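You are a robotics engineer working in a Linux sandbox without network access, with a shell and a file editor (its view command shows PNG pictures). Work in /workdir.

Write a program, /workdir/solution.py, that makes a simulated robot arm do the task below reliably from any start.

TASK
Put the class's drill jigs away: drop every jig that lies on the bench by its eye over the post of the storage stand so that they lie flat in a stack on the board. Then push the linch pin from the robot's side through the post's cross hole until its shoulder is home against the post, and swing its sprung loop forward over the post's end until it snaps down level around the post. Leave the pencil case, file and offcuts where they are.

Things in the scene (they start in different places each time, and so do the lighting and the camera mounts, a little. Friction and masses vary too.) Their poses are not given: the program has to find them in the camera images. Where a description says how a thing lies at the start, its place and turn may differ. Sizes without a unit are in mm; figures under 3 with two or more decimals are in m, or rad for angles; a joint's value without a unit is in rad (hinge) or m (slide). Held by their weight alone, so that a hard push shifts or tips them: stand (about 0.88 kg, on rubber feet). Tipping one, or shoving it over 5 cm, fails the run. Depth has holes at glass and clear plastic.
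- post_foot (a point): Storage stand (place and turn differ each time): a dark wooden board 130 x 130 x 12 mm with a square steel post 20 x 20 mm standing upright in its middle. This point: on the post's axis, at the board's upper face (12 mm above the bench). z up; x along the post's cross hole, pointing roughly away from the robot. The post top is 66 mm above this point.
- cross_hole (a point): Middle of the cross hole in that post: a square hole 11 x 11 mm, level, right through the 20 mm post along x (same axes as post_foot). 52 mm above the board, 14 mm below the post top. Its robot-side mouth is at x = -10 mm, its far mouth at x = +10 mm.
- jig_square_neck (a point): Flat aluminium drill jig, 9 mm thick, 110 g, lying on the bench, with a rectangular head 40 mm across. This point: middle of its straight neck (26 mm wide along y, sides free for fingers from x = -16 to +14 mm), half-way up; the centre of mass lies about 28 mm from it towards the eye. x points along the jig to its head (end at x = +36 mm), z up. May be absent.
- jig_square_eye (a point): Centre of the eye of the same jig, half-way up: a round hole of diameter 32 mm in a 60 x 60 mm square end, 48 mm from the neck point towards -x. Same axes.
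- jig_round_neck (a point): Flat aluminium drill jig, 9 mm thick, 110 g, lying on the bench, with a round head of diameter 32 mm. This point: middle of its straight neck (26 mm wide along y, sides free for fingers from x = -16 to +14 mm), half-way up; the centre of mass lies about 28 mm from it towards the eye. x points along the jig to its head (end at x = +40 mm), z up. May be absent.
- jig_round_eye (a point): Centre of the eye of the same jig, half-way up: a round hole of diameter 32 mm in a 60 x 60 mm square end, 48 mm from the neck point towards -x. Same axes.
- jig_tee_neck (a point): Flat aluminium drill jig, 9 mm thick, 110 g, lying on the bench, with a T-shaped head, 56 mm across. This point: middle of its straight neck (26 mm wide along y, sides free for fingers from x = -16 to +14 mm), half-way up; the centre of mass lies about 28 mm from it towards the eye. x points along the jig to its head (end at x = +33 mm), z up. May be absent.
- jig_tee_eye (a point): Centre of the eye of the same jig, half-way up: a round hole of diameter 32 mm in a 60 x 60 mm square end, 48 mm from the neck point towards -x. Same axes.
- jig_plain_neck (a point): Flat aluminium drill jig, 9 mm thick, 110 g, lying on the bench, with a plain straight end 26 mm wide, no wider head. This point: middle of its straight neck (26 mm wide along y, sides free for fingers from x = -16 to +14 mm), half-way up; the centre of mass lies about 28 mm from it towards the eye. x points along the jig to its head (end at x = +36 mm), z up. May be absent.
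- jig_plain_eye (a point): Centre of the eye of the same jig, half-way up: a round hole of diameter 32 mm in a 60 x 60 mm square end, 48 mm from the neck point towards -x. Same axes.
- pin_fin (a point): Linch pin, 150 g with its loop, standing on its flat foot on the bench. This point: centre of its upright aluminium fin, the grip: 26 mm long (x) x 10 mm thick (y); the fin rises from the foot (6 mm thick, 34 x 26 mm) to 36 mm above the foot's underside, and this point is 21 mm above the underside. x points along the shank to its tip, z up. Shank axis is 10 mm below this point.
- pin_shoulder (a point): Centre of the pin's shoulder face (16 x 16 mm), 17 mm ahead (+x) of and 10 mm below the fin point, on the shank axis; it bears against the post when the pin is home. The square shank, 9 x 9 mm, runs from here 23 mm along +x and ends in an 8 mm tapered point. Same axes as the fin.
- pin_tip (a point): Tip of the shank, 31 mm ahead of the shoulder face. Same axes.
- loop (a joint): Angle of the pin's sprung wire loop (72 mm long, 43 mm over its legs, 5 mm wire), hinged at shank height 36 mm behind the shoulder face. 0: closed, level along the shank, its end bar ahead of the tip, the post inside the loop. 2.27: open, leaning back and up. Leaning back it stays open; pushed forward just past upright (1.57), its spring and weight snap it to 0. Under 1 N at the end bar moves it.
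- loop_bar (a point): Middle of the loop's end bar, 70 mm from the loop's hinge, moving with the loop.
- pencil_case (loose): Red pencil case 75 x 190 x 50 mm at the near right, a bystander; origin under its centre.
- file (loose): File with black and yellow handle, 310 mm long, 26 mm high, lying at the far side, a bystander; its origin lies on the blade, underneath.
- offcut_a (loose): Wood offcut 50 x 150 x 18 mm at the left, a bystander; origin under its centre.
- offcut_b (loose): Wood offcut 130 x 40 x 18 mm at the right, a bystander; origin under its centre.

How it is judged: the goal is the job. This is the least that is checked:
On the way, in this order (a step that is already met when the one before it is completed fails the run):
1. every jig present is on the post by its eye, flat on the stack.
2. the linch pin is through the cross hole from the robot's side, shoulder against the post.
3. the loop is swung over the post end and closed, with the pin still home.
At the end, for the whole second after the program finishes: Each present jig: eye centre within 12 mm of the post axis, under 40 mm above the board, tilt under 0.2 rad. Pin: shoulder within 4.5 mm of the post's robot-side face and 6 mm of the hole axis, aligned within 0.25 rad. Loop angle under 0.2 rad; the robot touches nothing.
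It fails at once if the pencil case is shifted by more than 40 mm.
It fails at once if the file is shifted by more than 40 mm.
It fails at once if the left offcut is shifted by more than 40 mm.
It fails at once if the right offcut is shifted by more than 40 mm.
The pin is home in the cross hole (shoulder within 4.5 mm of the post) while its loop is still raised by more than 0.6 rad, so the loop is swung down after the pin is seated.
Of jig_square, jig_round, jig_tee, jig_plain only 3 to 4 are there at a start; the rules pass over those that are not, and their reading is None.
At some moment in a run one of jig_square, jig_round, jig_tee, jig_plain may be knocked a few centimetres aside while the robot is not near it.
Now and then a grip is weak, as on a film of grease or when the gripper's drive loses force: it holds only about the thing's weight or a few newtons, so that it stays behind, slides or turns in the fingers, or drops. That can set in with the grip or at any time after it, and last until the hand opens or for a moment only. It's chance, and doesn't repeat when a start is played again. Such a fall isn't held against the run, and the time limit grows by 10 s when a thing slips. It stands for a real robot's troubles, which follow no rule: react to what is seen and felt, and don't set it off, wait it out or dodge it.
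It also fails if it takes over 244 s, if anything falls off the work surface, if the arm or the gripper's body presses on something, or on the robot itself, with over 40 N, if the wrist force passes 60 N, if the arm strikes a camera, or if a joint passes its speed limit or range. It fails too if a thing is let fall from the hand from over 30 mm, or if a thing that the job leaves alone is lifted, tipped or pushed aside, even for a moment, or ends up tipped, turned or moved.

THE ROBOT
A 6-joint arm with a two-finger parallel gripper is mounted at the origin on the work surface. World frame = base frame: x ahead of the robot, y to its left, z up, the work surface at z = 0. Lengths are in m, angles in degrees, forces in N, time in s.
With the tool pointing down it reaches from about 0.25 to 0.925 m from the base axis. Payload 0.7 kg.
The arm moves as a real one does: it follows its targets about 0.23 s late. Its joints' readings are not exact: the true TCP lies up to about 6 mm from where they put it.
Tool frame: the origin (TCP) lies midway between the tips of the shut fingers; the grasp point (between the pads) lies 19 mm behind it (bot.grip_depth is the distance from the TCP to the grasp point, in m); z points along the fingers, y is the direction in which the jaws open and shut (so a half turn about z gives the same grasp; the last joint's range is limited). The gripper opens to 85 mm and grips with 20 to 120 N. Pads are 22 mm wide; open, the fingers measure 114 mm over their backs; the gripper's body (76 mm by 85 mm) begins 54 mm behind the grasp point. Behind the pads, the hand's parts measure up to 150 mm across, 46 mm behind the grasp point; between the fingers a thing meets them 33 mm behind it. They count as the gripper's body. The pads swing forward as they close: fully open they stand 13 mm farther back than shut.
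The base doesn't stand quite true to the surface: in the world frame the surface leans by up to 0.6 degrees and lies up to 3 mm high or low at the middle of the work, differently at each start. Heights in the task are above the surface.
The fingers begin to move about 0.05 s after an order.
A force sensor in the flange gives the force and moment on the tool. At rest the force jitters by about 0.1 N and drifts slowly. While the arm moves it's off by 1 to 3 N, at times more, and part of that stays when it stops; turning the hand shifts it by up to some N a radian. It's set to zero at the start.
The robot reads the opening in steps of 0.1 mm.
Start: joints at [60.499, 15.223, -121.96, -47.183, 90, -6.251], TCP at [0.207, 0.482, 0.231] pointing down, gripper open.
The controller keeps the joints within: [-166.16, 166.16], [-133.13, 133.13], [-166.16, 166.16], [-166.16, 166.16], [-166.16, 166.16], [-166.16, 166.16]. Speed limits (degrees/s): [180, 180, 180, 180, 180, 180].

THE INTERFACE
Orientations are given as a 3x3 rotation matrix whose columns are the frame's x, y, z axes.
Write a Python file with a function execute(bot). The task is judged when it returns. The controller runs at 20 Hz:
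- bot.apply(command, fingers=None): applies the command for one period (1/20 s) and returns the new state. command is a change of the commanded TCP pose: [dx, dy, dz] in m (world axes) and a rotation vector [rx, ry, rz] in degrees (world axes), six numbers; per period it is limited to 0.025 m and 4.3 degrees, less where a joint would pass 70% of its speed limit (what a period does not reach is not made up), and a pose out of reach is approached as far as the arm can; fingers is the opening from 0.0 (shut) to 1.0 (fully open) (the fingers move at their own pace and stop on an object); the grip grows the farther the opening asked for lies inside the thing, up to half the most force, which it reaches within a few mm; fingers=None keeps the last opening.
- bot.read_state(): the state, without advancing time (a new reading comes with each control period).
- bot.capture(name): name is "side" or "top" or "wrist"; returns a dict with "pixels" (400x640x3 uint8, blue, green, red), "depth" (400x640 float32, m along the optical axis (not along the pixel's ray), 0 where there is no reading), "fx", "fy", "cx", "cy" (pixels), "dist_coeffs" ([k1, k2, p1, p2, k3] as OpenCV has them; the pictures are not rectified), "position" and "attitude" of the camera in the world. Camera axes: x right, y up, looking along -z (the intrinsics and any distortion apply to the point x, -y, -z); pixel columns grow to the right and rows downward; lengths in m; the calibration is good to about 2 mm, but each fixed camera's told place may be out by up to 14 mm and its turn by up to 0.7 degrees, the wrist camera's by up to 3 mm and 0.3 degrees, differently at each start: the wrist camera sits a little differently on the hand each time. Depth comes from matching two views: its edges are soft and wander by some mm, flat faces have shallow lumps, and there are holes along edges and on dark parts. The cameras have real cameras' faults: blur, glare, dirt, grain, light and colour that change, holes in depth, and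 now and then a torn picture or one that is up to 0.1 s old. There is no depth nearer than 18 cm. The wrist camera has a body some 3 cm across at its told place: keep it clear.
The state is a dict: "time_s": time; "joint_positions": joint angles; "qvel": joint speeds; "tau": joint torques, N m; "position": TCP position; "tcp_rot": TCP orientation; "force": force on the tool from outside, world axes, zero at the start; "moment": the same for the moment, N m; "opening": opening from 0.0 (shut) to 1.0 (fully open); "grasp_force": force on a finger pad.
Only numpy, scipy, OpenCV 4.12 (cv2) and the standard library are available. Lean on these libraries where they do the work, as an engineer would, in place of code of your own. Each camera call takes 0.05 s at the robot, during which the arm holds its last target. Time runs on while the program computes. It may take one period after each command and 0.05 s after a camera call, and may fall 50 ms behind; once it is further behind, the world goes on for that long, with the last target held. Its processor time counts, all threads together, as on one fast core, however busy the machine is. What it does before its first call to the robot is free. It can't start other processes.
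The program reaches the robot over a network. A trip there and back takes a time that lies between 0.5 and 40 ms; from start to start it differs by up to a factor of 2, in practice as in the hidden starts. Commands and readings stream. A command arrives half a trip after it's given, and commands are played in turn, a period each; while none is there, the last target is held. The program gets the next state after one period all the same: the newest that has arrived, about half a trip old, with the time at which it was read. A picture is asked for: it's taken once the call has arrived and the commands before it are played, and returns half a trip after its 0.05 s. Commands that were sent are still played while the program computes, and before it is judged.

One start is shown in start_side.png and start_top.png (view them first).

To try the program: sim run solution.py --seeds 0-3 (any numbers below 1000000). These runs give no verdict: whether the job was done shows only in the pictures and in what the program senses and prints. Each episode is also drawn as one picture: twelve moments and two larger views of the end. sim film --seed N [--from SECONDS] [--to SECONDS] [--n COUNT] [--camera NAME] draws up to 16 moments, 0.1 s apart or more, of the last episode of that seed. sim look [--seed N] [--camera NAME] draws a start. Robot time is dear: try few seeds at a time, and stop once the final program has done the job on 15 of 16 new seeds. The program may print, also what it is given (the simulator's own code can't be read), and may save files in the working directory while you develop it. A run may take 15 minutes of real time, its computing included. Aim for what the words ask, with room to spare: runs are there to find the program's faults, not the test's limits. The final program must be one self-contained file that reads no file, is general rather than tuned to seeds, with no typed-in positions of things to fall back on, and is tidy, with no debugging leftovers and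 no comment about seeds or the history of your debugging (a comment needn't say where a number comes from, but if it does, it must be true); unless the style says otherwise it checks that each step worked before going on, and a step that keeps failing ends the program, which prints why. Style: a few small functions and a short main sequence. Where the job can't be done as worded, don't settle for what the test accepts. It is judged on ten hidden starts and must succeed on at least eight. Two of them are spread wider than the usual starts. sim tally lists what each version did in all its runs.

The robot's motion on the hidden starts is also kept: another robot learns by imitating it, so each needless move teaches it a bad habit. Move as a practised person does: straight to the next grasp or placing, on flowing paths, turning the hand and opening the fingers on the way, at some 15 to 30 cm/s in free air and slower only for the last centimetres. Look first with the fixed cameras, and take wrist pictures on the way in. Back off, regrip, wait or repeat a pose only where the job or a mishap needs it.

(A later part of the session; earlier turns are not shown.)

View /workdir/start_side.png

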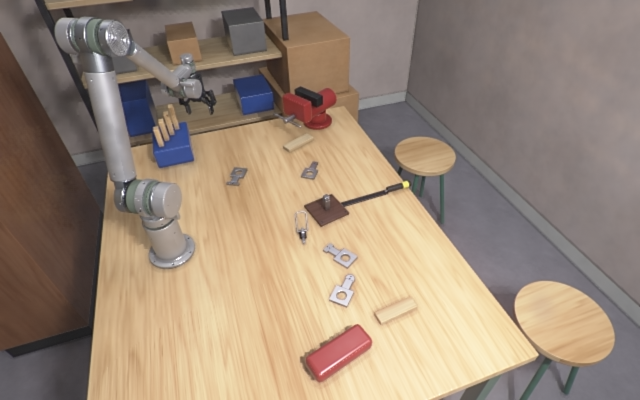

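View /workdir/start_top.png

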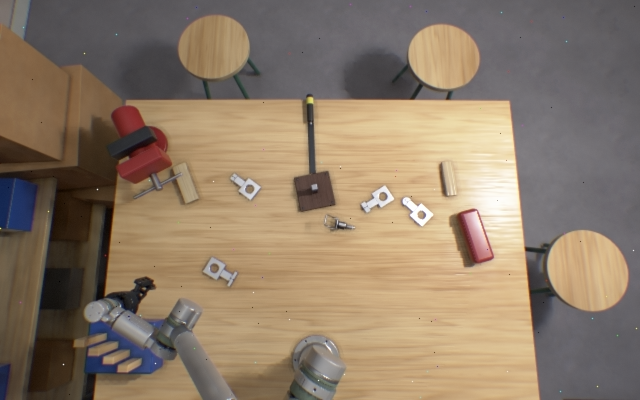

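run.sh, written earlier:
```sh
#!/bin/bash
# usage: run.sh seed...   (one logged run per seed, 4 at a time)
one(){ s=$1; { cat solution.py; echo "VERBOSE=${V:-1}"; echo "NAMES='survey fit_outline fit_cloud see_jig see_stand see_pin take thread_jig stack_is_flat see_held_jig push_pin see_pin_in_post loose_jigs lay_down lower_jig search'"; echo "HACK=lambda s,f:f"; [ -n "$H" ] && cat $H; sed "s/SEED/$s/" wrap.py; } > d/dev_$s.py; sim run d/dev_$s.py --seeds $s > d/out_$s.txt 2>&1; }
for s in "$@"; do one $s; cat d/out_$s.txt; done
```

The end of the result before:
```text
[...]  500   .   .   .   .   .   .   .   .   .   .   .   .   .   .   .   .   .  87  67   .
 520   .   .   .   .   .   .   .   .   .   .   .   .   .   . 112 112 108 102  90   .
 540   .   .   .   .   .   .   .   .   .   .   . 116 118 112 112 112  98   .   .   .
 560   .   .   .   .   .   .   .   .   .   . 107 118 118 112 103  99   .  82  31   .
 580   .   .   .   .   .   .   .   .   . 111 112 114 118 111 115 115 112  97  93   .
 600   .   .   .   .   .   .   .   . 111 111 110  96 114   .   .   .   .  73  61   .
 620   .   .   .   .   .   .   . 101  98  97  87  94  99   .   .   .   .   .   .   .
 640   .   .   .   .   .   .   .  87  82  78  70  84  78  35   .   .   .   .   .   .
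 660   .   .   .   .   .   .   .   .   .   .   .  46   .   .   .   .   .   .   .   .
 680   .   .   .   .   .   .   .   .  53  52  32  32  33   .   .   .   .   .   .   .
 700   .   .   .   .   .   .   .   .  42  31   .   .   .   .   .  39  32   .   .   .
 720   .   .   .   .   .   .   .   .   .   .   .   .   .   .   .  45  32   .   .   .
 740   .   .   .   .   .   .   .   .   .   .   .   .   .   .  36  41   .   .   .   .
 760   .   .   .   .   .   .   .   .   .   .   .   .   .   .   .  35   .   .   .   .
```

```bash
cd /workdir; { cat hack.py; echo "EVENTS=[('lower_jig',9,25.85,4),('push_pin',3,14,12),('push_pin',22,14,12)]"; } > h1.py; H=h1.py V=0 ./run.sh 5 | cut -c1-160
```

```text
seed 5: ran (48.73 s, 0.38 s of it while the program computed)
  peaks (forces smoothed over 0.04 s; joint_speed as a share of its limit): {'wrist_N': 12.12, 'joint_speed': 0.39}
  printed:
      0.33 c2 survey ([584.0, 36.0, 12.0, 20.0, -0.0, 0.0], ([540.8, -320.1, 0.0, 40.0, -0.0, 0.0], [632.1, 184.8, 0.0, 130.0, -0.0, 0.0], [443.4, 364.3, 0.0, -
      2.00 c3 see_jig [440.8, 370.2, -3.0, -13.6, 0.0, 0.5] 44ms
      3.50 c3 take [2.4, 0.0, -3.3, 0.0, -0.0, 0.0] 33ms
      6.17 c4 see_held_jig [539.6, 21.7, 97.1, 19.3, 0.7, -1.3] 14ms
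      6.17 c4 see_stand [584.3, 38.0, 5.8, 18.9, 0.4, 0.7] 32ms
       ** event lower_jig 9 25.85 4 6.8167 [0.536 0.019 0.081]
      7.62 c4 lower_jig True 27ms
      7.77 c4 thread_jig [538.9, 22.4, 6.2, 18.9, 0.4, 0.7] 145ms
      8.43 c5 stack_is_flat True 2ms
     10.30 c6 see_jig [624.7, 192.2, -4.9, 128.0, 0.3, 0.6] 31ms
     11.80 c6 take [3.3, 0.9, -3.3, 0.0, -0.0, 0.0] 32ms
     14.81 c7 see_held_jig [540.1, 23.3, 90.4, 18.8, 0.9, -0.7] 15ms
     14.81 c7 see_stand [584.5, 38.0, 5.7, 18.9, 0.4, 0.7] 37ms
     16.36 c7 lower_jig True 32ms
     16.51 c7 thread_jig [539.2, 22.3, 15.1, 18.9, 0.4, 0.7] 165ms
     17.32 c8 stack_is_flat True 6ms
     18.98 c9 see_jig [546.7, -316.0, -9.2, 40.3, 0.8, 0.6] 46ms
     20.52 c9 take [2.6, 0.7, -3.2, 0.0, -0.0, 0.0] 33ms
     23.08 c10 see_held_jig [541.8, 22.1, 91.3, 18.5, 1.6, -1.1] 19ms
     23.08 c10 see_stand [584.4, 38.0, 5.9, 19.0, 0.4, 0.7] 45ms
     24.53 c10 lower_jig True 28ms
     24.68 c10 thread_jig [539.2, 22.3, 24.3, 19.0, 0.4, 0.7] 170ms
     25.49 c11 stack_is_flat True 3ms
     26.46 c13 see_pin [454.7, 150.0, -4.7, -4.8, 0.2, 0.7] 61ms
     26.46 c13 is_home False 0ms
     28.31 c13 take [0.7, 0.8, -13.8, 0.0, -0.0, 0.0] 40ms
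     30.98 c14 see_stand [584.9, 38.0, 5.3, 18.4, 0.4, 0.7] 50ms
       ** event push_pin 3 14 12 31.425 [0.518 0.013 0.067]
     32.23 c14 push_pin 0.03 22ms
     33.29 c15 see_stand [586.2, 38.9, 5.5, 18.8, 0.4, 0.7] 48ms
     33.35 c16 see_stand [586.3, 38.8, 5.5, 18.7, 0.4, 0.7] 50ms
     33.41 c17 see_stand [586.1, 38.9, 5.5, 18.8, 0.4, 0.7] 54ms
     35.86 c17 give_up_grip [454.2, 150.3, 0.0, -4.8, -0.0, 0.0] 54ms
     35.86 c17 insert_pin [454.2, 150.3, 0.0, -4.8, -0.0, 0.0] 476ms
     37.17 c18 see_pin [460.7, 150.5, -4.7, -4.1, 0.2, 0.7] 93ms
     37.17 c18 is_home False 0ms
     39.02 c18 take [0.6, 0.8, -13.8, 0.0, -0.0, 0.0] 45ms
     40.89 c19 see_stand [586.2, 38.5, 5.3, 18.8, 0.4, 0.7] 34ms
       ** event push_pin 22 14 12 42.3417 [0.544 0.022 0.061]
     42.94 c19 push_pin 0.00 37ms
     43.44 c19 insert_pin [557.9, 28.3, 46.6, 18.8, 0.4, 0.7] 148ms
     44.26 c20 see_stand [586.2, 38.6, 5.9, 18.9, 0.4, 0.7] 46ms
     44.33 c20 see_pin [562.1, 28.1, 44.2, 17.4, 1.0, -5.8] 90ms
     44.33 c20 is_home True 0ms
     47.34 c21 see_stand [586.4, 38.8, 6.1, 18.8, 0.5, 0.7] 32ms
     47.34 c21 is_home True 0ms
     47.34 c21 loop_is_shut True 82ms
    Done: 3 jigs stacked, pin home, loop shut.
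seed 5 drawn, picture: /workdir/pics/film_16_5.png
1 run
```

```bash
cd /workdir; wc -l solution.py; awk 'length>120{print FILENAME": "FNR}' solution.py; sed -n 1,480p solution.py
```

```bash
cd /workdir; sed -n '590,$p' solution.py
```

```text
982 solution.py
solution.py: 347
"""Stack the drill jigs on the stand's post, push the linch pin home and close its loop.

Poses are 4x4 matrices with z up. The hand grips a thing with its own x along the thing's x,
which puts the wrist camera over the working end:
  hand:  at the TCP, x towards the wrist camera
  jig:   under the middle of the neck, x towards the eye
  pin:   under the middle of the fin, x towards the tip
  stand: at the foot of the post, x along the cross hole
"""
from collections import deque, namedtuple
from functools import cached_property
from types import SimpleNamespace

import cv2
import numpy as np
from numpy.linalg import inv, norm
from scipy.spatial import cKDTree

MM, DEG, PERIOD = 0.001, np.pi / 180, 0.05
UP = np.array([0, 0, 1])

JIG_THICK, EYE_X = 9 * MM, 48 * MM
BOARD_THICK, POST_TOP, POST_HALF, HOLE_Z = 12 * MM, 66 * MM, 10 * MM, 52 * MM
SHANK_Z, SHOULDER_X, TIP_X, HINGE_X = 11 * MM, 17 * MM, 48 * MM, -19 * MM
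LOOP_OPEN, WIRE_RADIUS = 2.27, 2.5 * MM

FULL_OPENING = 85 * MM
WRIST_RANGE = 164.5 * DEG
ARM_OFFSET = 57 * MM            # of the arm's plane from the base axis
FAST, BRISK, TURN_RATE = 0.28, 0.18, 75 * DEG
TRAVEL_Z = 0.105                # above the bench: clears the post and the pin's loop
TRIES = 5


class Failure(Exception):
    """A step that cannot be done."""


# ---------------------------------------------------------------- poses

def pose(x=0.0, y=0.0, z=0.0, yaw=0.0, roll=0.0, pitch=0.0):
    """Turn by yaw about z, then lean about the parent frame's x and y."""
    m = np.eye(4)
    m[:3, :3] = cv2.Rodrigues(np.array([roll, pitch, 0.0]))[0] @ cv2.Rodrigues(np.array([0.0, 0.0, yaw]))[0]
    m[:3, 3] = x, y, z
    return m


def numbers(m):
    """The six numbers that pose() takes."""
    roll, pitch = np.array([-m[1, 2], m[0, 2]]) / np.sinc(tilt(m) / np.pi)
    flat = pose(roll=roll, pitch=pitch)[:3, :3].T @ m[:3, :3]
    return np.r_[m[:3, 3], np.arctan2(flat[1, 0], flat[0, 0]), roll, pitch]


def tilt(m):
    return np.arccos(min(m[2, 2], 1.0))


def raised(m, height):
    return pose(z=height) @ m


def placed(m, points):
    return np.asarray(points) @ m[:3, :3].T + m[:3, 3]


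def within(m, points):
    return (np.asarray(points) - m[:3, 3]) @ m[:3, :3]


def apart(a, b):
    return norm(a[:2, 3] - b[:2, 3])


def lies_on(m, bench):
    return tilt(inv(bench) @ m) < 5 * DEG and abs(within(bench, m[:3, 3])[2]) < 2 * MM


def level(m, bench):
    """The pose let down flat onto the bench."""
    x, y, _, yaw, _, _ = numbers(inv(bench) @ m)
    return bench @ pose(x, y, 0, yaw)


# ---------------------------------------------------------------- shapes

def edges(corners, z, step):
    """Points and outward normals along an anticlockwise polyline given in mm."""
    rows = []
    for a, b in zip(np.array(corners[:-1], float), np.array(corners[1:], float)):
        length = norm(b - a)
        normal = (b - a)[::-1] * (1, -1) / length
        for t in np.linspace(2.5 / length, 1 - 2.5 / length, int(length / step)):
            rows.append([*(a + t * (b - a)) * MM, z * MM, *normal, 0])
    return np.array(rows)


def square(half):
    return [(half, -half), (half, half), (-half, half), (-half, -half), (half, -half)]


def grid(xs, ys, zs, step):
    """Points that fill a box given in mm."""
    axes = [np.linspace(lo, hi, 1 + int(np.ceil((hi - lo) / step))) for lo, hi in (xs, ys, zs)]
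    return np.stack(np.meshgrid(*axes), -1).reshape(-1, 3) * MM


def on_jig(x, y, margin=0.0):
    end = (abs(x - EYE_X) < 30 * MM + margin) & (abs(y) < 30 * MM + margin)
    neck = (abs(x + 7 * MM) < 29 * MM + margin) & (abs(y) < 13 * MM + margin)
    return (end | neck) & (np.hypot(x - EYE_X, y) > 16 * MM - margin)


def on_board(x, y):
    return np.maximum(abs(x), abs(y)) < 65 * MM


def on_pin(x, y):
    body = (abs(x + 2 * MM) < 19 * MM) & (abs(y) < 11 * MM) | (abs(x - 30 * MM) < 16 * MM) & (abs(y) < 5 * MM)
    loop = abs(np.maximum(abs(x + 42 * MM) - 3 * MM, abs(y)) - 19 * MM) < 3 * MM
    return np.maximum(body, 0.7 * loop)


def box_distance(points, boxes):
    """Signed distance to the nearest of some boxes given in mm."""
    boxes = np.array(boxes) * MM
    out = abs(points[:, None] - boxes.mean(2)) - np.ptp(boxes, axis=2) / 2
    return (norm(np.maximum(out, 0), axis=2) + np.minimum(out.max(2), 0)).min(1)


def loop_frame(angle):
    return pose(HINGE_X, 0, SHANK_Z, pitch=-angle)


def pin_distance(points, angle):
    wire = box_distance(within(loop_frame(angle), points), LOOP_AXES) - WIRE_RADIUS
    return np.minimum(box_distance(points, PIN_BOXES), wire)


def loop_top(angle):
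    return placed(loop_frame(angle), np.vstack([grid(*axis, 2) for axis in LOOP_AXES[1:]])) + UP * WIRE_RADIUS


def pin_top(angle):
    """Points on the pin that show from above."""
    return np.vstack([grid(xs, ys, (z, z), 3) for xs, ys, (_, z) in PIN_BOXES] + [loop_top(angle)])


RIM = np.array([[np.cos(a), np.sin(a), 0] for a in np.arange(0, 360, 9) * DEG])
JIG_EDGES = np.vstack([
    edges([(-14, -12.7), (18.3, -12.7), (18.3, -29.7), (77.7, -29.7), (77.7, 29.7), (18.3, 29.7), (18.3, 12.7),
           (-14, 12.7)], 9, 2),
    np.hstack([RIM * 16.5 * MM + (EYE_X, 0, JIG_THICK), -RIM])])
JIG_FACE = np.array([p for p in grid((-30, 78), (-27, 27), (9, 9), 4) if on_jig(p[0], p[1], -3 * MM)])
STAND_EDGES = np.vstack([edges(square(64.5), 0, 3), edges(square(9.4), 66, 1.5)])
BOARD_FACE = np.array([p for p in grid((-56, 56), (-56, 56), (0, 0), 7) if np.hypot(p[0], p[1]) > 48 * MM])
SHANK_EDGES = edges([(17, -4.4), (40, -4.4), (48, -1.2), (48, 1.2), (40, 4.4), (17, 4.4)], 14.5, 1)
PIN_BOXES = [((-13, 13), (-5, 5), (6, 36)), ((13, 17), (-8, 8), (3, 19)), ((17, 42), (-4.5, 4.5), (6.5, 15.5)),
             ((42, 47), (-2, 2), (9, 13))]
LOOP_AXES = [((0, 0), (-19, 19), (0, 0)), ((0, 66), (-19, -19), (0, 0)), ((0, 66), (19, 19), (0, 0)),
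             ((70, 70), (-15, 15), (0, 0))]

# grip: the hand's pose on it; width: between the pads; opening: on the way in; height: of the gripped part;
# standoff: how far behind it the hand looks from; hang: how far it can hang below the fingers
Kind = namedtuple("Kind", "grip width opening height standoff hang")
JIG = Kind(pose(-3 * MM, 0, 2 * MM), 26 * MM, 42 * MM, JIG_THICK, 15 * MM, 80 * MM)
PIN = Kind(pose(-1 * MM, 0, 13 * MM), 10 * MM, 30 * MM, 36 * MM, 45 * MM, 30 * MM)

PIN_HOME = pose(-POST_HALF - SHOULDER_X, 0, HOLE_Z - SHANK_Z)       # in the stand's frame
PIXELS = np.mgrid[0:640, 0:400].T
WORK, WORK_REACH = pose(0.52), (0.33, 0.56)                         # the part of the bench the arm can work on


# ---------------------------------------------------------------- seeing

class View:
    """One picture, with its camera's geometry."""

    def __init__(self, shot):
        self.pixels, self.depth = shot["pixels"], shot["depth"]
        self.camera = np.eye(4)
        self.camera[:3] = np.c_[shot["attitude"] * (1, -1, -1), shot["position"]]
        self.focal, self.centre = np.array([shot["fx"], shot["fy"]]), np.array([shot["cx"], shot["cy"]])
        self.lens = shot["dist_coeffs"]

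    @cached_property
    def light(self):
        light = np.sqrt(cv2.cvtColor(self.pixels, cv2.COLOR_BGR2GRAY).astype(np.float32) + 4)
        return light / np.percentile(light[40:230:6, 160:480:6], 70).astype(np.float32)

    @cached_property
    def metal(self):
        """Blue over red: high on grey metal, low on wood in light or shade."""
        blue, red = (cv2.GaussianBlur(self.pixels[..., i].astype(np.float32), (5, 5), 0.8) + 6 for i in (0, 2))
        return np.log(blue / red)

    def heights(self, frame):
        """Each pixel's height above a frame's xy plane, nan where there is no depth."""
        row = (inv(frame) @ self.camera)[2]
        u, v = ((np.arange(n) - c) / f for n, c, f in zip((640, 400), self.centre, self.focal))
        height = self.depth * (row[0] * u + row[1] * v[:, None] + row[2]) + row[3]
        return np.where(self.depth > 0, height, np.nan).astype(np.float32)

    def project(self, points):
        p = within(self.camera, points)
        xy = p[..., :2] / np.maximum(p[..., 2:], 0.01)
        r2 = (xy ** 2).sum(-1, keepdims=True)
        k1, k2, _, _, k3 = self.lens
        return xy * (1 + r2 * (k1 + r2 * (k2 + r2 * k3))) * self.focal + self.centre

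    def points(self, pixels):
        """World points of those of the wrist camera's pixels that have depth."""
        pixels = np.clip(np.round(pixels).astype(int), 0, (639, 399))
        depth = self.depth[pixels[:, 1], pixels[:, 0]]
        rays = np.c_[(pixels - self.centre) / self.focal, np.ones(len(pixels))]
        return placed(self.camera, (rays * depth[:, None])[depth > 0])

    def cloud(self, frame, radius, stride):
        """The depth points around a frame's z axis, in that frame."""
        corners = self.project(placed(frame, grid((-1, 1), (-1, 1), (-0.5, 0.5), 2) / MM * radius))
        (u0, v0), (u1, v1) = np.clip([corners.min(0), corners.max(0)], 0, (640, 400)).astype(int)
        points = within(frame, self.points(np.mgrid[u0:u1:stride, v0:v1:stride].reshape(2, -1).T))
        return points[np.hypot(points[:, 0], points[:, 1]) < radius]


def sample(image, pixels):
    return cv2.remap(image, pixels.astype(np.float32), None, cv2.INTER_LINEAR, borderMode=cv2.BORDER_REPLICATE)


def behind_hand(pixels):
    """Which wrist pixels the gripper may cover, or lie outside the picture."""
    u, v = pixels[..., 0] - 320, pixels[..., 1]
    return (v > 231) & (abs(u) < 55 + 2.2 * (v - 231)) | (abs(u) > 312) | (abs(v - 200) > 192)


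def match(view, image, frame, reach, cell, shape, yaws, least, radius=62 * MM, middle=0.0):
    """Poses on a frame's xy plane where the image looks like shape(x, y), best first."""
    n = int(radius / cell)
    xs, ys = (np.arange(-int(r / cell) - n, int(r / cell) + n + 1) * cell for r in reach)
    x, y = np.meshgrid(xs, ys, indexing="ij")
    plan = sample(image, view.project(placed(frame, np.stack([x, y, 0 * x], -1))))
    x, y = np.mgrid[-n:n + 1, -n:n + 1] * cell
    scores = []
    for yaw in yaws:
        template = shape(x * np.cos(yaw) + y * np.sin(yaw) + middle, y * np.cos(yaw) - x * np.sin(yaw))
        template = cv2.GaussianBlur(template.astype(np.float32), (0, 0), 0.8)
        scores.append(cv2.matchTemplate(plan, template, cv2.TM_CCOEFF_NORMED))
    scores = np.array(scores)
    best, found = scores.max(0), []
    while best.max() > least:
        i, j = np.unravel_index(best.argmax(), best.shape)
        found.append(frame @ pose(xs[i + n], ys[j + n], 0, yaws[scores[:, i, j].argmax()]) @ pose(-middle))
        cv2.circle(best, (int(j), int(i)), int(55 * MM / cell), 0, -1)
    return found


def match_jigs(view, bench, reach, cell, least, image=None):
    found = match(view, view.metal if image is None else image, bench @ pose(z=JIG_THICK), reach, cell, on_jig,
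                  np.arange(0, 360, 10) * DEG, least, middle=25 * MM)
    return [m @ pose(z=-JIG_THICK) for m in found]


def match_board(view, image, bench, reach, cell):
    return match(view, image, raised(bench, BOARD_THICK), reach, cell, on_board, np.arange(-45, 45, 5) * DEG, 0.45,
                 radius=95 * MM)


def match_pin(view):
    image = view.metal + 12 * np.nan_to_num(view.heights(WORK))
    found = match(view, image, raised(WORK, 25 * MM), WORK_REACH, 3 * MM, on_pin, np.arange(0, 360, 10) * DEG, 0.55,
                  middle=-10 * MM)
    return [raised(m, -25 * MM) for m in found]


def find_bench(view, near):
    """The bench around a place, as a frame on its surface."""
    frame = pose(*near[:2, 3])
    points = view.cloud(frame, 0.2, 5)
    points = points[abs(points[:, 2]) < 0.04]
    if len(points) < 200:
        raise Failure("the wrist camera does not see the bench")
    rows = np.c_[points[:, :2], np.ones(len(points))]
    plane = np.array([0, 0, np.percentile(points[:, 2], 30)])
    for band in (6, 4, 3, 2, 2):
        flat = abs(points[:, 2] - rows @ plane) < band * MM
        plane = np.linalg.lstsq(rows[flat], points[flat, 2], rcond=None)[0]
    return frame @ pose(0, 0, plane[2], 0, plane[1], -plane[0])


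def solve(guess, slack, errors, start):
    """The pose near a guess with the least robust errors(pose); slack is the guess's spread in mm and degrees."""
    scale = np.array(slack) * (MM, MM, MM, DEG, DEG, DEG)
    change = numbers(inv(guess) @ start) / scale
    for _ in range(5):
        error = errors(guess @ pose(*change * scale))
        slopes = np.array([errors(guess @ pose(*(change + d) * scale)) - error for d in 0.01 * np.eye(6)]) / 0.01
        weighted = slopes / (1 + error ** 2)
        change -= np.linalg.solve(weighted @ slopes.T + np.eye(6), weighted @ error + change)
    return guess @ pose(*change * scale)


def find_edges(view, frame, model, reach):
    """The strongest edge across each model point: its pixel, its normal and its strength."""
    pixels = view.project(placed(frame, model[:, :3]))
    along = view.project(placed(frame, model[:, :3] + MM * np.cross(UP, model[:, 3:]))) - pixels
    along /= norm(along, axis=1, keepdims=True)
    normal = along[:, ::-1] * (1, -1)
    steps = np.arange(-reach - 1, reach + 1.1, 0.5)
    lines = pixels[:, None] + steps[:, None] * normal[:, None]
    light, metal = (sum(sample(image, lines + side * along[:, None]) for side in (-1, 0, 1)) / 3
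                    for image in (view.light, view.metal))
    slope, steps = np.hypot(light[:, 3:] - light[:, :-3], 0.5 * (metal[:, 3:] - metal[:, :-3])), steps[:-3] + 0.75
    peak = (slope[:, 1:-1] >= slope[:, :-2]) & (slope[:, 1:-1] >= slope[:, 2:])
    best = 1 + (peak * slope[:, 1:-1] / (1 + (steps[1:-1] / reach) ** 2)).argmax(1)
    a, b, c = (slope[np.arange(len(model)), best + i] for i in (-1, 0, 1))
    shift = steps[best] + 0.25 * np.clip((c - a) / np.maximum(2 * b - a - c, 1e-6), -1, 1)
    return pixels + shift[:, None] * normal, normal, b * peak.any(1)


def fit_outline(view, guess, slack, model, face=None, hidden=None):
    """Refine a pose on the picture's edges and the depth of one face. Also gives the share of edge that agrees."""
    frame = guess
    for reach in (8, 4, 2):
        pixels, normal, strength = find_edges(view, frame, model, reach)
        seen = ~behind_hand(pixels)
        if hidden:
            seen &= ~hidden(placed(frame, model[:, :3]))
        weight = np.minimum(strength / 0.08, 1) * seen
        surface = np.zeros((0, 3)) if face is None else view.points(view.project(placed(frame, face)))

        def errors(m):
            across = ((view.project(placed(m, model[:, :3])) - pixels) * normal).sum(1)
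            above = within(m, surface)[:, 2] - (0 if face is None else face[0, 2])
            return np.r_[weight * across * 2.5 / reach, above / (1.5 * MM)]

        frame = solve(guess, slack, errors, frame)
    agrees = (abs(errors(frame)[:len(model)]) < 1.3 * weight) & (weight > 0.4)
    return frame, agrees.sum() / max(seen.sum(), 0.4 * len(model))


def fit_pin(points, guess, slack, angle):
    """Refine the pin's pose and its loop's angle on depth points."""
    pin = guess
    for band in (4 * MM, 2 * MM, 1.2 * MM):
        close = points[pin_distance(within(pin, points), loop_angle(within(pin, points), angle)) < 3 * band]
        pin = solve(guess, slack, lambda m: pin_distance(within(m, close), loop_angle(within(m, close), angle)) / band, pin)
    return pin, loop_angle(within(pin, points), angle)


def loop_angle(points, about):
    """The loop's angle, within half a radian of a guess, from points in the pin's frame."""
    x, y, z = within(loop_frame(about), points).T
    turn = np.arctan2(z - WIRE_RADIUS * np.cos(about), x)
    wire = (abs(turn) < 0.5) & (abs(abs(y) - 19 * MM) < 6 * MM) & (abs(np.hypot(x, z) - 48 * MM) < 24 * MM)
    return about + (np.median(turn[wire]) if wire.any() else 0)


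def coverage(points, frame, shape):
    return np.mean(cKDTree(points).query(placed(frame, shape))[0] < 4 * MM)


def thinned(points, count):
    return points[::len(points) // count + 1]


def jig_guesses(view, bench):
    """Rough jig poses: first flat on the bench by colour, then on whatever planes show above it."""
    image = np.where(behind_hand(PIXELS), np.median(view.metal[:230:8, ::8]), view.metal)
    found = match_jigs(view, bench, (0.08, 0.08), 2.5 * MM, 0.55, image)
    yield from sorted(found[:3], key=lambda m: apart(m @ pose(25 * MM), bench))
    points = view.cloud(bench, 0.12, 2)
    points = placed(bench, thinned(points[points[:, 2] > 4 * MM], 1500))
    for _ in range(5):
        if len(points) < 50:
            return
        planes = []
        for patch in cKDTree(points).query(thinned(points, 60), 25)[1]:
            centre = points[patch].mean(0)
            normal = np.linalg.svd(points[patch] - centre)[2][2]
            normal *= np.sign(normal[2])
            planes.append(pose(*centre, 0, -np.arcsin(normal[1]), np.arcsin(normal[0])))
        plane = max(planes, key=lambda m: np.sum(abs(within(m, points)[:, 2]) < 1.5 * MM))
        on_plane = abs(within(plane, points)[:, 2]) < 2.5 * MM
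        plane = plane @ pose(*np.median(within(plane, points[on_plane]), 0))
        image = (abs(view.heights(plane)) < 3 * MM).astype(np.float32)
        yield from match_jigs(view, plane @ pose(z=-JIG_THICK), (0.06, 0.06), 2.5 * MM, 0.5, image)[:1]
        points = points[~on_plane]


def see_jig(view, near, site):
    """A jig near a pose that is not yet in the stack, or None."""
    bench = find_bench(view, near @ pose(25 * MM))
    for guess in jig_guesses(view, bench):
        jig, share = fit_outline(view, guess, (5, 5, 5, 5, 5, 5), JIG_EDGES, JIG_FACE)
        eye = within(site.stand, placed(jig, (EYE_X, 0, 0)))
        if share > 0.65 and (norm(eye[:2]) > 30 * MM or eye[2] > (site.count - 0.5) * JIG_THICK):
            return level(jig, bench) if lies_on(jig, bench) else jig
    return None


def see_held_jig(view, held):
    """The jig in the fingers, unless it has slipped far from where it was gripped."""
    fits = []
    for yaw, pitch in ((0, 0), (7, 0), (-7, 0), (0, 8)):
        guess = view.hand @ held @ pose(yaw=yaw * DEG, pitch=pitch * DEG)
        fits.append(fit_outline(view, guess, (3, 3, 1.5, 4, 1, 3), JIG_EDGES))
        if fits[-1][1] > 0.85:
            break
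    jig, share = max(fits, key=lambda fit: fit[1])
    return jig if share > 0.6 and tilt(inv(view.hand) @ jig) < 12 * DEG else None


def see_stand(view, near, hidden=None):
    """The stand near a pose, or None."""
    bench = find_bench(view, near)
    image = np.nan_to_num(np.sign(view.heights(bench) - BOARD_THICK / 2))
    guesses = match_board(view, image, level(near, bench), (0.05, 0.05), 2.5 * MM)[:1]
    for guess in guesses + [raised(level(near, bench), BOARD_THICK)]:
        stand, share = fit_outline(view, guess, (4, 4, 0.5, 4, 0.03, 0.03), STAND_EDGES, BOARD_FACE, hidden)
        if share > 0.6:
            return stand
    return None


def see_pin(view, near, site):
    """The pin near a pose, about upright and with its loop open, or None."""
    bench = find_bench(view, near)
    points = view.cloud(bench, 0.11, 1)
    points = thinned(off_stand(placed(bench, points[points[:, 2] > 14 * MM]), site), 400)
    if len(points) < 100:
        return None
    shape, fins = thinned(pin_top(LOOP_OPEN), 30), thinned(points, 50)
    turns = [bench @ pose(yaw=yaw) for yaw in np.arange(0, 360, 15) * DEG]
    spokes = np.array([(shape - UP * PIN.height) @ m[:3, :3].T for m in turns])
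    gaps = cKDTree(points).query(fins[:, None, None] + spokes, distance_upper_bound=15 * MM)[0]
    gaps = np.minimum(gaps, 15 * MM).sum(-1)
    for i, j in np.transpose(np.unravel_index(gaps.argsort(None)[:6], gaps.shape)):
        guess = pose(*fins[i] - bench[:3, 3]) @ turns[j] @ pose(z=-PIN.height)
        pin, angle = fit_pin(points, guess, (10, 10, 10, 15, 10, 10), LOOP_OPEN)
        if coverage(points, pin, pin_top(angle)) > 0.6:
            return level(pin, bench) if lies_on(pin, bench) else pin
    return None


def off_stand(points, site):
    """The points that are on neither the post nor the stack."""
    x, y, z = within(site.stand @ pose(yaw=site.turn) @ pose(-EYE_X), points).T
    post = (np.maximum(abs(x - EYE_X), abs(y)) < POST_HALF + 3 * MM) & (z < POST_TOP + 4 * MM)
    stack = (on_jig(x, y, 6 * MM) | (np.hypot(x - EYE_X, y) < 20 * MM)) & (z < site.count * JIG_THICK + 3 * MM)
    return points[~post & ~stack]


def covered_by(view, jig):
    """A test for the world points that a held jig hides from the wrist camera."""
    lens = within(jig, view.camera[:3, 3])

    def hidden(points):
        rays = within(jig, points) - lens
        crossings = (lens + rays * (z - lens[2]) / rays[:, 2:] for z in (0, JIG_THICK))
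        return np.any([on_jig(p[:, 0], p[:, 1], 2 * MM) for p in crossings], 0)
    return hidden


def stack_is_flat(view, stand, count):
    """Whether the post has level metal all round it at the height of so many jigs."""
    bench = level(stand, find_bench(view, stand))
    points = view.cloud(bench, 36 * MM, 2)
    points = points[np.hypot(points[:, 0], points[:, 1]) > 17 * MM]
    flat = points[abs(points[:, 2] - BOARD_THICK - count * JIG_THICK) < 2.5 * MM]
    sectors = np.histogram(np.arctan2(flat[:, 1], flat[:, 0]), 12, (-np.pi, np.pi))[0]
    return np.sum(sectors > 8) >= 9


def is_home(pin, stand):
    x, y, z = within(stand @ PIN_HOME, placed(pin, (SHOULDER_X, 0, SHANK_Z))) - (SHOULDER_X, 0, SHANK_Z)
    return abs(x) < 3.2 * MM and np.hypot(y, z) < 5 * MM


def loop_is_shut(view, site):
```

```text
    def open(self, width):
        self.fingers = width / FULL_OPENING

    def grip(self):
        self.open(0)
        for i in range(30):
            before = self.opening
            self.step(self.path[-1])
            if i > 3 and abs(self.opening - before) < 0.15 * MM:
                break

    def release(self, kind):
        self.open(kind.opening)
        for _ in range(12):
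            self.step(self.path[-1])
            if self.opening > kind.width + 5 * MM:
                break

    def look(self):
        view = View(self.bot.capture("wrist"))
        view.hand = view.camera @ inv(self.mount)
        return view


# ---------------------------------------------------------------- handling

def observe(arm, see):
    """What see(view) makes of a wrist picture, with further pictures in case one is spoilt."""
    for _ in range(3):
        found = see(arm.look())
        if found is not None and found is not False:
            return found
    return None


def viewpoint(thing, kind):
    x, y, z, yaw, _, _ = numbers(thing)
    return pose(x, y, max(z, 0) + TRAVEL_Z, yaw) @ pose(-kind.standoff)


def locate(arm, near, kind, see):
    """Travel to a thing, opening the fingers on the way, and return its exact pose or None."""
    for _ in range(3):
        arm.open(kind.opening)
        arm.rise(TRAVEL_Z)
        arm.move(viewpoint(near, kind), FAST)
        arm.settle(0.03)
        found = observe(arm, lambda view: see(view, near))
        if found is None:
            return None
        near, rest = found, Arm.reachable(viewpoint(found, kind)) - arm.path[-1]
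        if norm(rest[:2]) < 55 * MM and abs(rest[3]) < 30 * DEG:
            break
    return near


def take(arm, thing, kind):
    """Come down on a thing and grip it. Returns its pose in the hand, or None."""
    goal = thing @ kind.grip @ pose(y=-arm.pads_y)
    bumped = arm.feels(UP, 8)
    if not (arm.move(goal @ pose(z=kind.height + 12 * MM), BRISK, bumped) and arm.move(goal, 0.07, bumped)
            and arm.settle(0.025, bumped)):
        arm.halt()
    if within(goal, arm.hand[:3, 3])[2] < 3.5 * MM:
        arm.grip()
        if arm.holds(kind):
            x, _, z = within(arm.hand, thing[:3, 3])
            return pose(x, arm.pads_y, z)
    arm.release(kind)
    return None


def lift(arm, z, kind):
    """Raise the held thing, gripping it again if the grip gives way before it has left its place."""
    start = arm.aim
    for _ in range(3):
        if arm.rise(z, lambda: not arm.holds_firmly(kind)):
            return True
        if arm.hand[2, 3] > start[2, 3] + 3 * MM or not arm.holds(kind):
            break
        arm.halt()
        arm.release(kind)
        arm.move(start, 0.05)
        arm.grip()
    return False


def give_up_grip(arm, origin, kind):
    """After a slip, lay the thing back where it came from if it is still held. Returns about where it is."""
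    arm.halt()
    if arm.holds(kind):
        goal = origin @ kind.grip
        height = arm.hand[2, 3] - goal[2, 3]
        hang = min(height, kind.hang)
        above = goal @ pose(0.7 * hang if kind is JIG else 0)     # so that a hanging jig is drawn out flat
        if (arm.move(raised(above, height), BRISK, lambda: not arm.holds(kind))
                and arm.move(raised(above, hang), BRISK, lambda: not arm.holds(kind))):
            arm.settle(0.05)
            arm.open(kind.width - 1 * MM)
            pressed = arm.feels(UP, 7)
            if not (arm.move(raised(goal, 1 * MM), 0.05, pressed) and arm.settle(0.01, pressed)):
                arm.halt()
    x, y, _, yaw, _, _ = numbers(arm.hand)
    arm.release(kind)
    return pose(x, y, 0, yaw)


def fixed_views(arm):
    return [View(arm.bot.capture(name)) for name in ("top", "side")]


def stand_back(arm):
    """Clear the fixed cameras' view of the bench."""
    arm.rise(TRAVEL_Z)
    arm.move(pose(0.3, 0, 0.25, np.clip(arm.path[-1][3], -90 * DEG, 90 * DEG)), FAST)
    arm.settle(0.03)


# ---------------------------------------------------------------- the jigs

def loose_jigs(views, stand=None):
    jigs = []
    for view in views:
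        for jig in match_jigs(view, WORK, WORK_REACH, 4 * MM, 0.78):
            if all(apart(jig @ pose(25 * MM), other @ pose(25 * MM)) > 70 * MM for other in jigs):
                jigs.append(jig)
    return [jig for jig in jigs if stand is None or apart(jig @ pose(EYE_X), stand) > 70 * MM]


def stack_turn(stand, pin):
    """The stack's turn on the stand. Necks towards the robot lie under the pin's way in and would catch it
    if it slipped, so they go there unless the standing pin is in the way of the jig or the hand."""
    def clearance(turn):
        points = within(stand @ pose(yaw=turn) @ pose(-EYE_X), placed(pin, pin_top(LOOP_OPEN)))
        return box_distance(points, [((-42, 78), (-30, 30), (-20, 99)), ((-22, 22), (-65, 65), (20, 99))]).min()
    return 0.0 if clearance(0.0) > 12 * MM else max((90 * DEG, -90 * DEG), key=clearance)


def on_post(site, z):
    """A jig's pose with its eye on the post, z above the board."""
    return site.stand @ pose(0, 0, z, site.turn) @ pose(-EYE_X)


def align_jig(arm, site, held):
    """Bring the held jig over the post. Returns its pose in the hand as seen there, or None if it slips."""
    def trouble():
        return not arm.holds_firmly(JIG) or (arm.hand[2, 3] > 0.06 and arm.jolted())

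    if not (lift(arm, TRAVEL_Z, JIG) and arm.move(on_post(site, POST_TOP + 17 * MM) @ inv(held), FAST, trouble)
            and arm.settle(0.007, trouble)):
        return None

    def see(view):
        jig = see_held_jig(view, held)
        stand = None if jig is None else see_stand(view, site.stand, covered_by(view, jig))
        return None if stand is None else (stand, inv(view.hand) @ jig)

    seen = observe(arm, see)
    if seen is None:
        return None
    site.stand, held = seen
    arm.pads_y = held[1, 3]
    entry = on_post(site, POST_TOP + 8 * MM) @ inv(held)
    correction = apart(entry, arm.aim)
    arm.move(entry, 0.07)
    if correction > 3 * MM:
        arm.settle(0.02)
    return held


def lower_jig(arm, site, held):
    """Slide the held jig down the post. Returns False if it stops well short of the stack."""
    seat = site.count * JIG_THICK
    touch = arm.feels(UP, 4)

    def stop():
        return touch() or not arm.holds(JIG)

    legs = ((POST_TOP - 6 * MM, 0.04), (seat + 5 * MM, 0.1), (seat, 0.03))
    if not (all(arm.move(on_post(site, z) @ inv(held), speed, stop) for z, speed in legs if z < within(
            site.stand, (arm.aim @ held)[:3, 3])[2]) and arm.settle(0.015, stop)):
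        arm.halt()
    return not arm.holds(JIG) or within(site.stand, (arm.hand @ held)[:3, 3])[2] < seat + 15 * MM


def thread_jig(arm, site, jig, held):
    """Put the held jig on the stack and let go. Returns about where it is."""
    threaded = apart(jig @ pose(EYE_X), site.stand) < 10 * MM
    for attempt in range(3):
        if attempt or not threaded:
            held = align_jig(arm, site, held)
            if held is None:
                break
        if lower_jig(arm, site, held):
            arm.release(JIG)
            return on_post(site, site.count * JIG_THICK)
    return give_up_grip(arm, jig, JIG)


def stack_has_grown(arm, site, onward):
    """Check the stack while rising and setting off onward, and stop for a good look only if in doubt."""
    height = site.stand[2, 3] + site.count * JIG_THICK + 62 * MM
    arm.rise(max(TRAVEL_Z, height + 20 * MM))
    arm.move(onward, FAST, lambda: arm.hand[2, 3] > height)
    if stack_is_flat(arm.look(), site.stand, site.count + 1):
        return True
    arm.move(viewpoint(on_post(site, site.count * JIG_THICK), JIG), BRISK)
    arm.settle(0.02)
    return observe(arm, lambda view: stack_is_flat(view, site.stand, site.count + 1))


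def stray_jig(arm, site, near, others):
    """Where the fixed cameras see a jig that is not one of the others; near if they see none."""
    strays = [m for m in loose_jigs(fixed_views(arm), site.stand) if all(apart(m, other) > 45 * MM for other in others)]
    return min(strays, key=lambda m: apart(m, near), default=near)


def stack_jig(arm, site, near, others, onward):
    """Move one jig from the bench to the stack."""
    for _ in range(TRIES):
        jig = locate(arm, near, JIG, lambda view, near: see_jig(view, near, site))
        if jig is None:
            stand_back(arm)
            near = stray_jig(arm, site, on_post(site, 0), others)
            continue
        held = take(arm, jig, JIG)
        near = jig if held is None else thread_jig(arm, site, jig, held)
        if apart(near @ pose(EYE_X), site.stand) < 40 * MM and stack_has_grown(arm, site, onward):
            site.count += 1
            return
        if apart(near, jig) > 30 * MM:
            near = stray_jig(arm, site, near, others)
    raise Failure(f"jig {site.count + 1} could not be found, or would not go onto the post")


def stack_jigs(arm, site, jigs, pin):
    while jigs:
        jigs.sort(key=lambda m: apart(m, arm.hand))
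        while jigs:
            near = jigs.pop(0)
            stack_jig(arm, site, near, jigs, viewpoint(jigs[0], JIG) if jigs else viewpoint(pin, PIN))
        if site.count < 4:
            arm.open(PIN.opening)
            arm.move(viewpoint(pin, PIN), FAST)
            arm.settle(0.1)
            jigs = loose_jigs([View(arm.bot.capture("top"))], site.stand)


# ---------------------------------------------------------------- the pin

def on_hole_axis(site, x, z=0.0):
    """The pin's pose x short of home and z above the hole."""
    return site.stand @ PIN_HOME @ pose(-x, 0, z)


def align_pin(arm, site, held):
    """Bring the held pin to the hole's mouth. Returns its pose in the hand as seen there, or None if it slips."""
    def trouble():
        return not arm.holds_firmly(PIN) or (arm.hand[2, 3] > 0.05 and arm.jolted())

    ahead = on_hole_axis(site, 46 * MM, 9 * MM) @ inv(held)
    beside = within(ahead, arm.aim[:3, 3])[0] > -10 * MM and abs(within(ahead, arm.aim[:3, 3])[1]) > 20 * MM
    if not (lift(arm, ahead[2, 3], PIN) and (not beside or arm.move(ahead @ pose(-30 * MM), FAST, trouble))
            and arm.move(ahead, BRISK, trouble) and arm.settle(0.007, trouble)):
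        return None

    def see(view):
        stand = see_stand(view, site.stand)
        pin, share = fit_outline(view, view.hand @ held, (2, 3, 0.1, 0.3, 0.1, 0.1), SHANK_EDGES)
        return None if stand is None or share < 0.5 else (stand, inv(view.hand) @ pin)

    seen = observe(arm, see)
    if seen is None:
        return None
    site.stand, held = seen
    return held


def push_pin(arm, site, held):
    """Push the held pin along the hole until it is stopped. Returns how far it is from home."""
    def gap():
        return -within(site.stand @ PIN_HOME, (arm.hand @ held)[:3, 3])[0]

    touch = arm.feels(-site.stand[:3, 0], 4)

    def stop():
        return touch() or not arm.holds(PIN)

    legs = [(x, speed) for x, speed in ((22 * MM, 0.025), (4 * MM, 0.04), (-3 * MM, 0.012)) if x < gap()]
    if not (all(arm.move(on_hole_axis(site, x) @ inv(held), speed, stop) for x, speed in legs)
            and arm.settle(0.003, stop)):
        arm.halt()
    return gap()


def in_hole(pin, stand):
    x, y, z = within(stand @ PIN_HOME, pin[:3, 3])
    return x > -24 * MM and np.hypot(y, z) < 15 * MM


def insert_pin(arm, site, pin, held):
    """Put the held pin through the post and let go. Returns about where it is."""
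    started = in_hole(pin, site.stand)
    for attempt, sag in enumerate((0, 3 * MM, -6 * MM)):      # if blocked, the pin may sit lower or higher in the grip
        if attempt or not started:
            held = align_pin(arm, site, held @ pose(z=-sag))
            if held is None:
                break
            arm.move(on_hole_axis(site, 39 * MM) @ inv(held), 0.04)
        gap = push_pin(arm, site, held)
        if gap < 12 * MM or not arm.holds(PIN):
            arm.release(PIN)
            arm.rise(arm.aim[2, 3] + 70 * MM)
            return on_hole_axis(site, gap)
        arm.move(on_hole_axis(site, 45 * MM) @ inv(held), 0.06)
    return give_up_grip(arm, site.pin_place, PIN)


def seat_pin(arm, site, near):
    """Move the pin into the cross hole. Returns its pose there."""
    def see(view, near):
        if apart(near, site.stand) < 80 * MM:
            stand = see_stand(view, site.stand)
            site.stand = site.stand if stand is None else stand
        return see_pin(view, near, site)

    for _ in range(TRIES + 1):
        pin = locate(arm, near, PIN, see)
        if pin is None:
            stand_back(arm)
            strays = [m for m in find_pins(fixed_views(arm)[0], [site.stand]) if apart(m, near) < 0.15]
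            if not strays:
                break
            near = strays[0]
            continue
        if is_home(pin, site.stand):
            return pin
        if in_hole(pin, site.stand):
            pin = on_hole_axis(site, -within(site.stand @ PIN_HOME, pin[:3, 3])[0])
        elif apart(pin, site.stand) > 0.11:
            site.pin_place = pin
        held = take(arm, pin, PIN)
        near = pin if held is None else insert_pin(arm, site, pin, held)
    raise Failure("the pin could not be found upright, or would not go home in the cross hole")


def close_loop(arm, site, pin):
    """Swing the loop over with the shut fingers. They rise with its end bar, which would jam on a level push."""
    home = pose(0, 0, pin[2, 3] - on_hole_axis(site, 0)[2, 3]) @ on_hole_axis(site, 0)
    arm.open(0)
    for x, z, speed in ((-95, 88, BRISK), (-95, 22, BRISK), (-70, 56, 0.07), (-50, 65, 0.09), (-14, 66, 0.09),
                        (-20, 120, BRISK)):
        if not arm.move(home @ pose(x * MM, 0, z * MM), speed, arm.jolted):
            arm.halt()
            arm.rise(home[2, 3] + 120 * MM)
            break
    arm.settle(0.02)
    return observe(arm, lambda view: loop_is_shut(view, site))


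# ---------------------------------------------------------------- the job

def find_pins(view, others):
    return [m for m in match_pin(view) if all(apart(m, other) > 75 * MM for other in others)]


def survey(arm):
    """Rough poses of the stand, the jigs and the pin, from the fixed cameras."""
    for _ in range(TRIES):
        views = fixed_views(arm)
        jigs = loose_jigs(views)
        for view in views:
            stands = match_board(view, -np.log(view.light), WORK, WORK_REACH, 4 * MM)[:1]
            pins = find_pins(view, stands + [jig @ pose(25 * MM) for jig in jigs])
            if stands and pins and jigs:
                return stands[0], jigs, pins[0]
    raise Failure("the stand, the jigs and the pin are not all in sight")


def execute(bot):
    try:
        arm = Arm(bot)
        stand, jigs, pin = survey(arm)
        site = SimpleNamespace(stand=stand, turn=stack_turn(stand, pin), count=0, pin_place=pin)
        stack_jigs(arm, site, jigs, pin)
        for _ in range(3):
            pin = seat_pin(arm, site, pin)
            if close_loop(arm, site, pin):
                print(f"Done: {site.count} jigs stacked, pin home, loop shut.")
                return
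        raise Failure("the loop would not close")
    except Failure as why:
        print("Stopped:", why)
```

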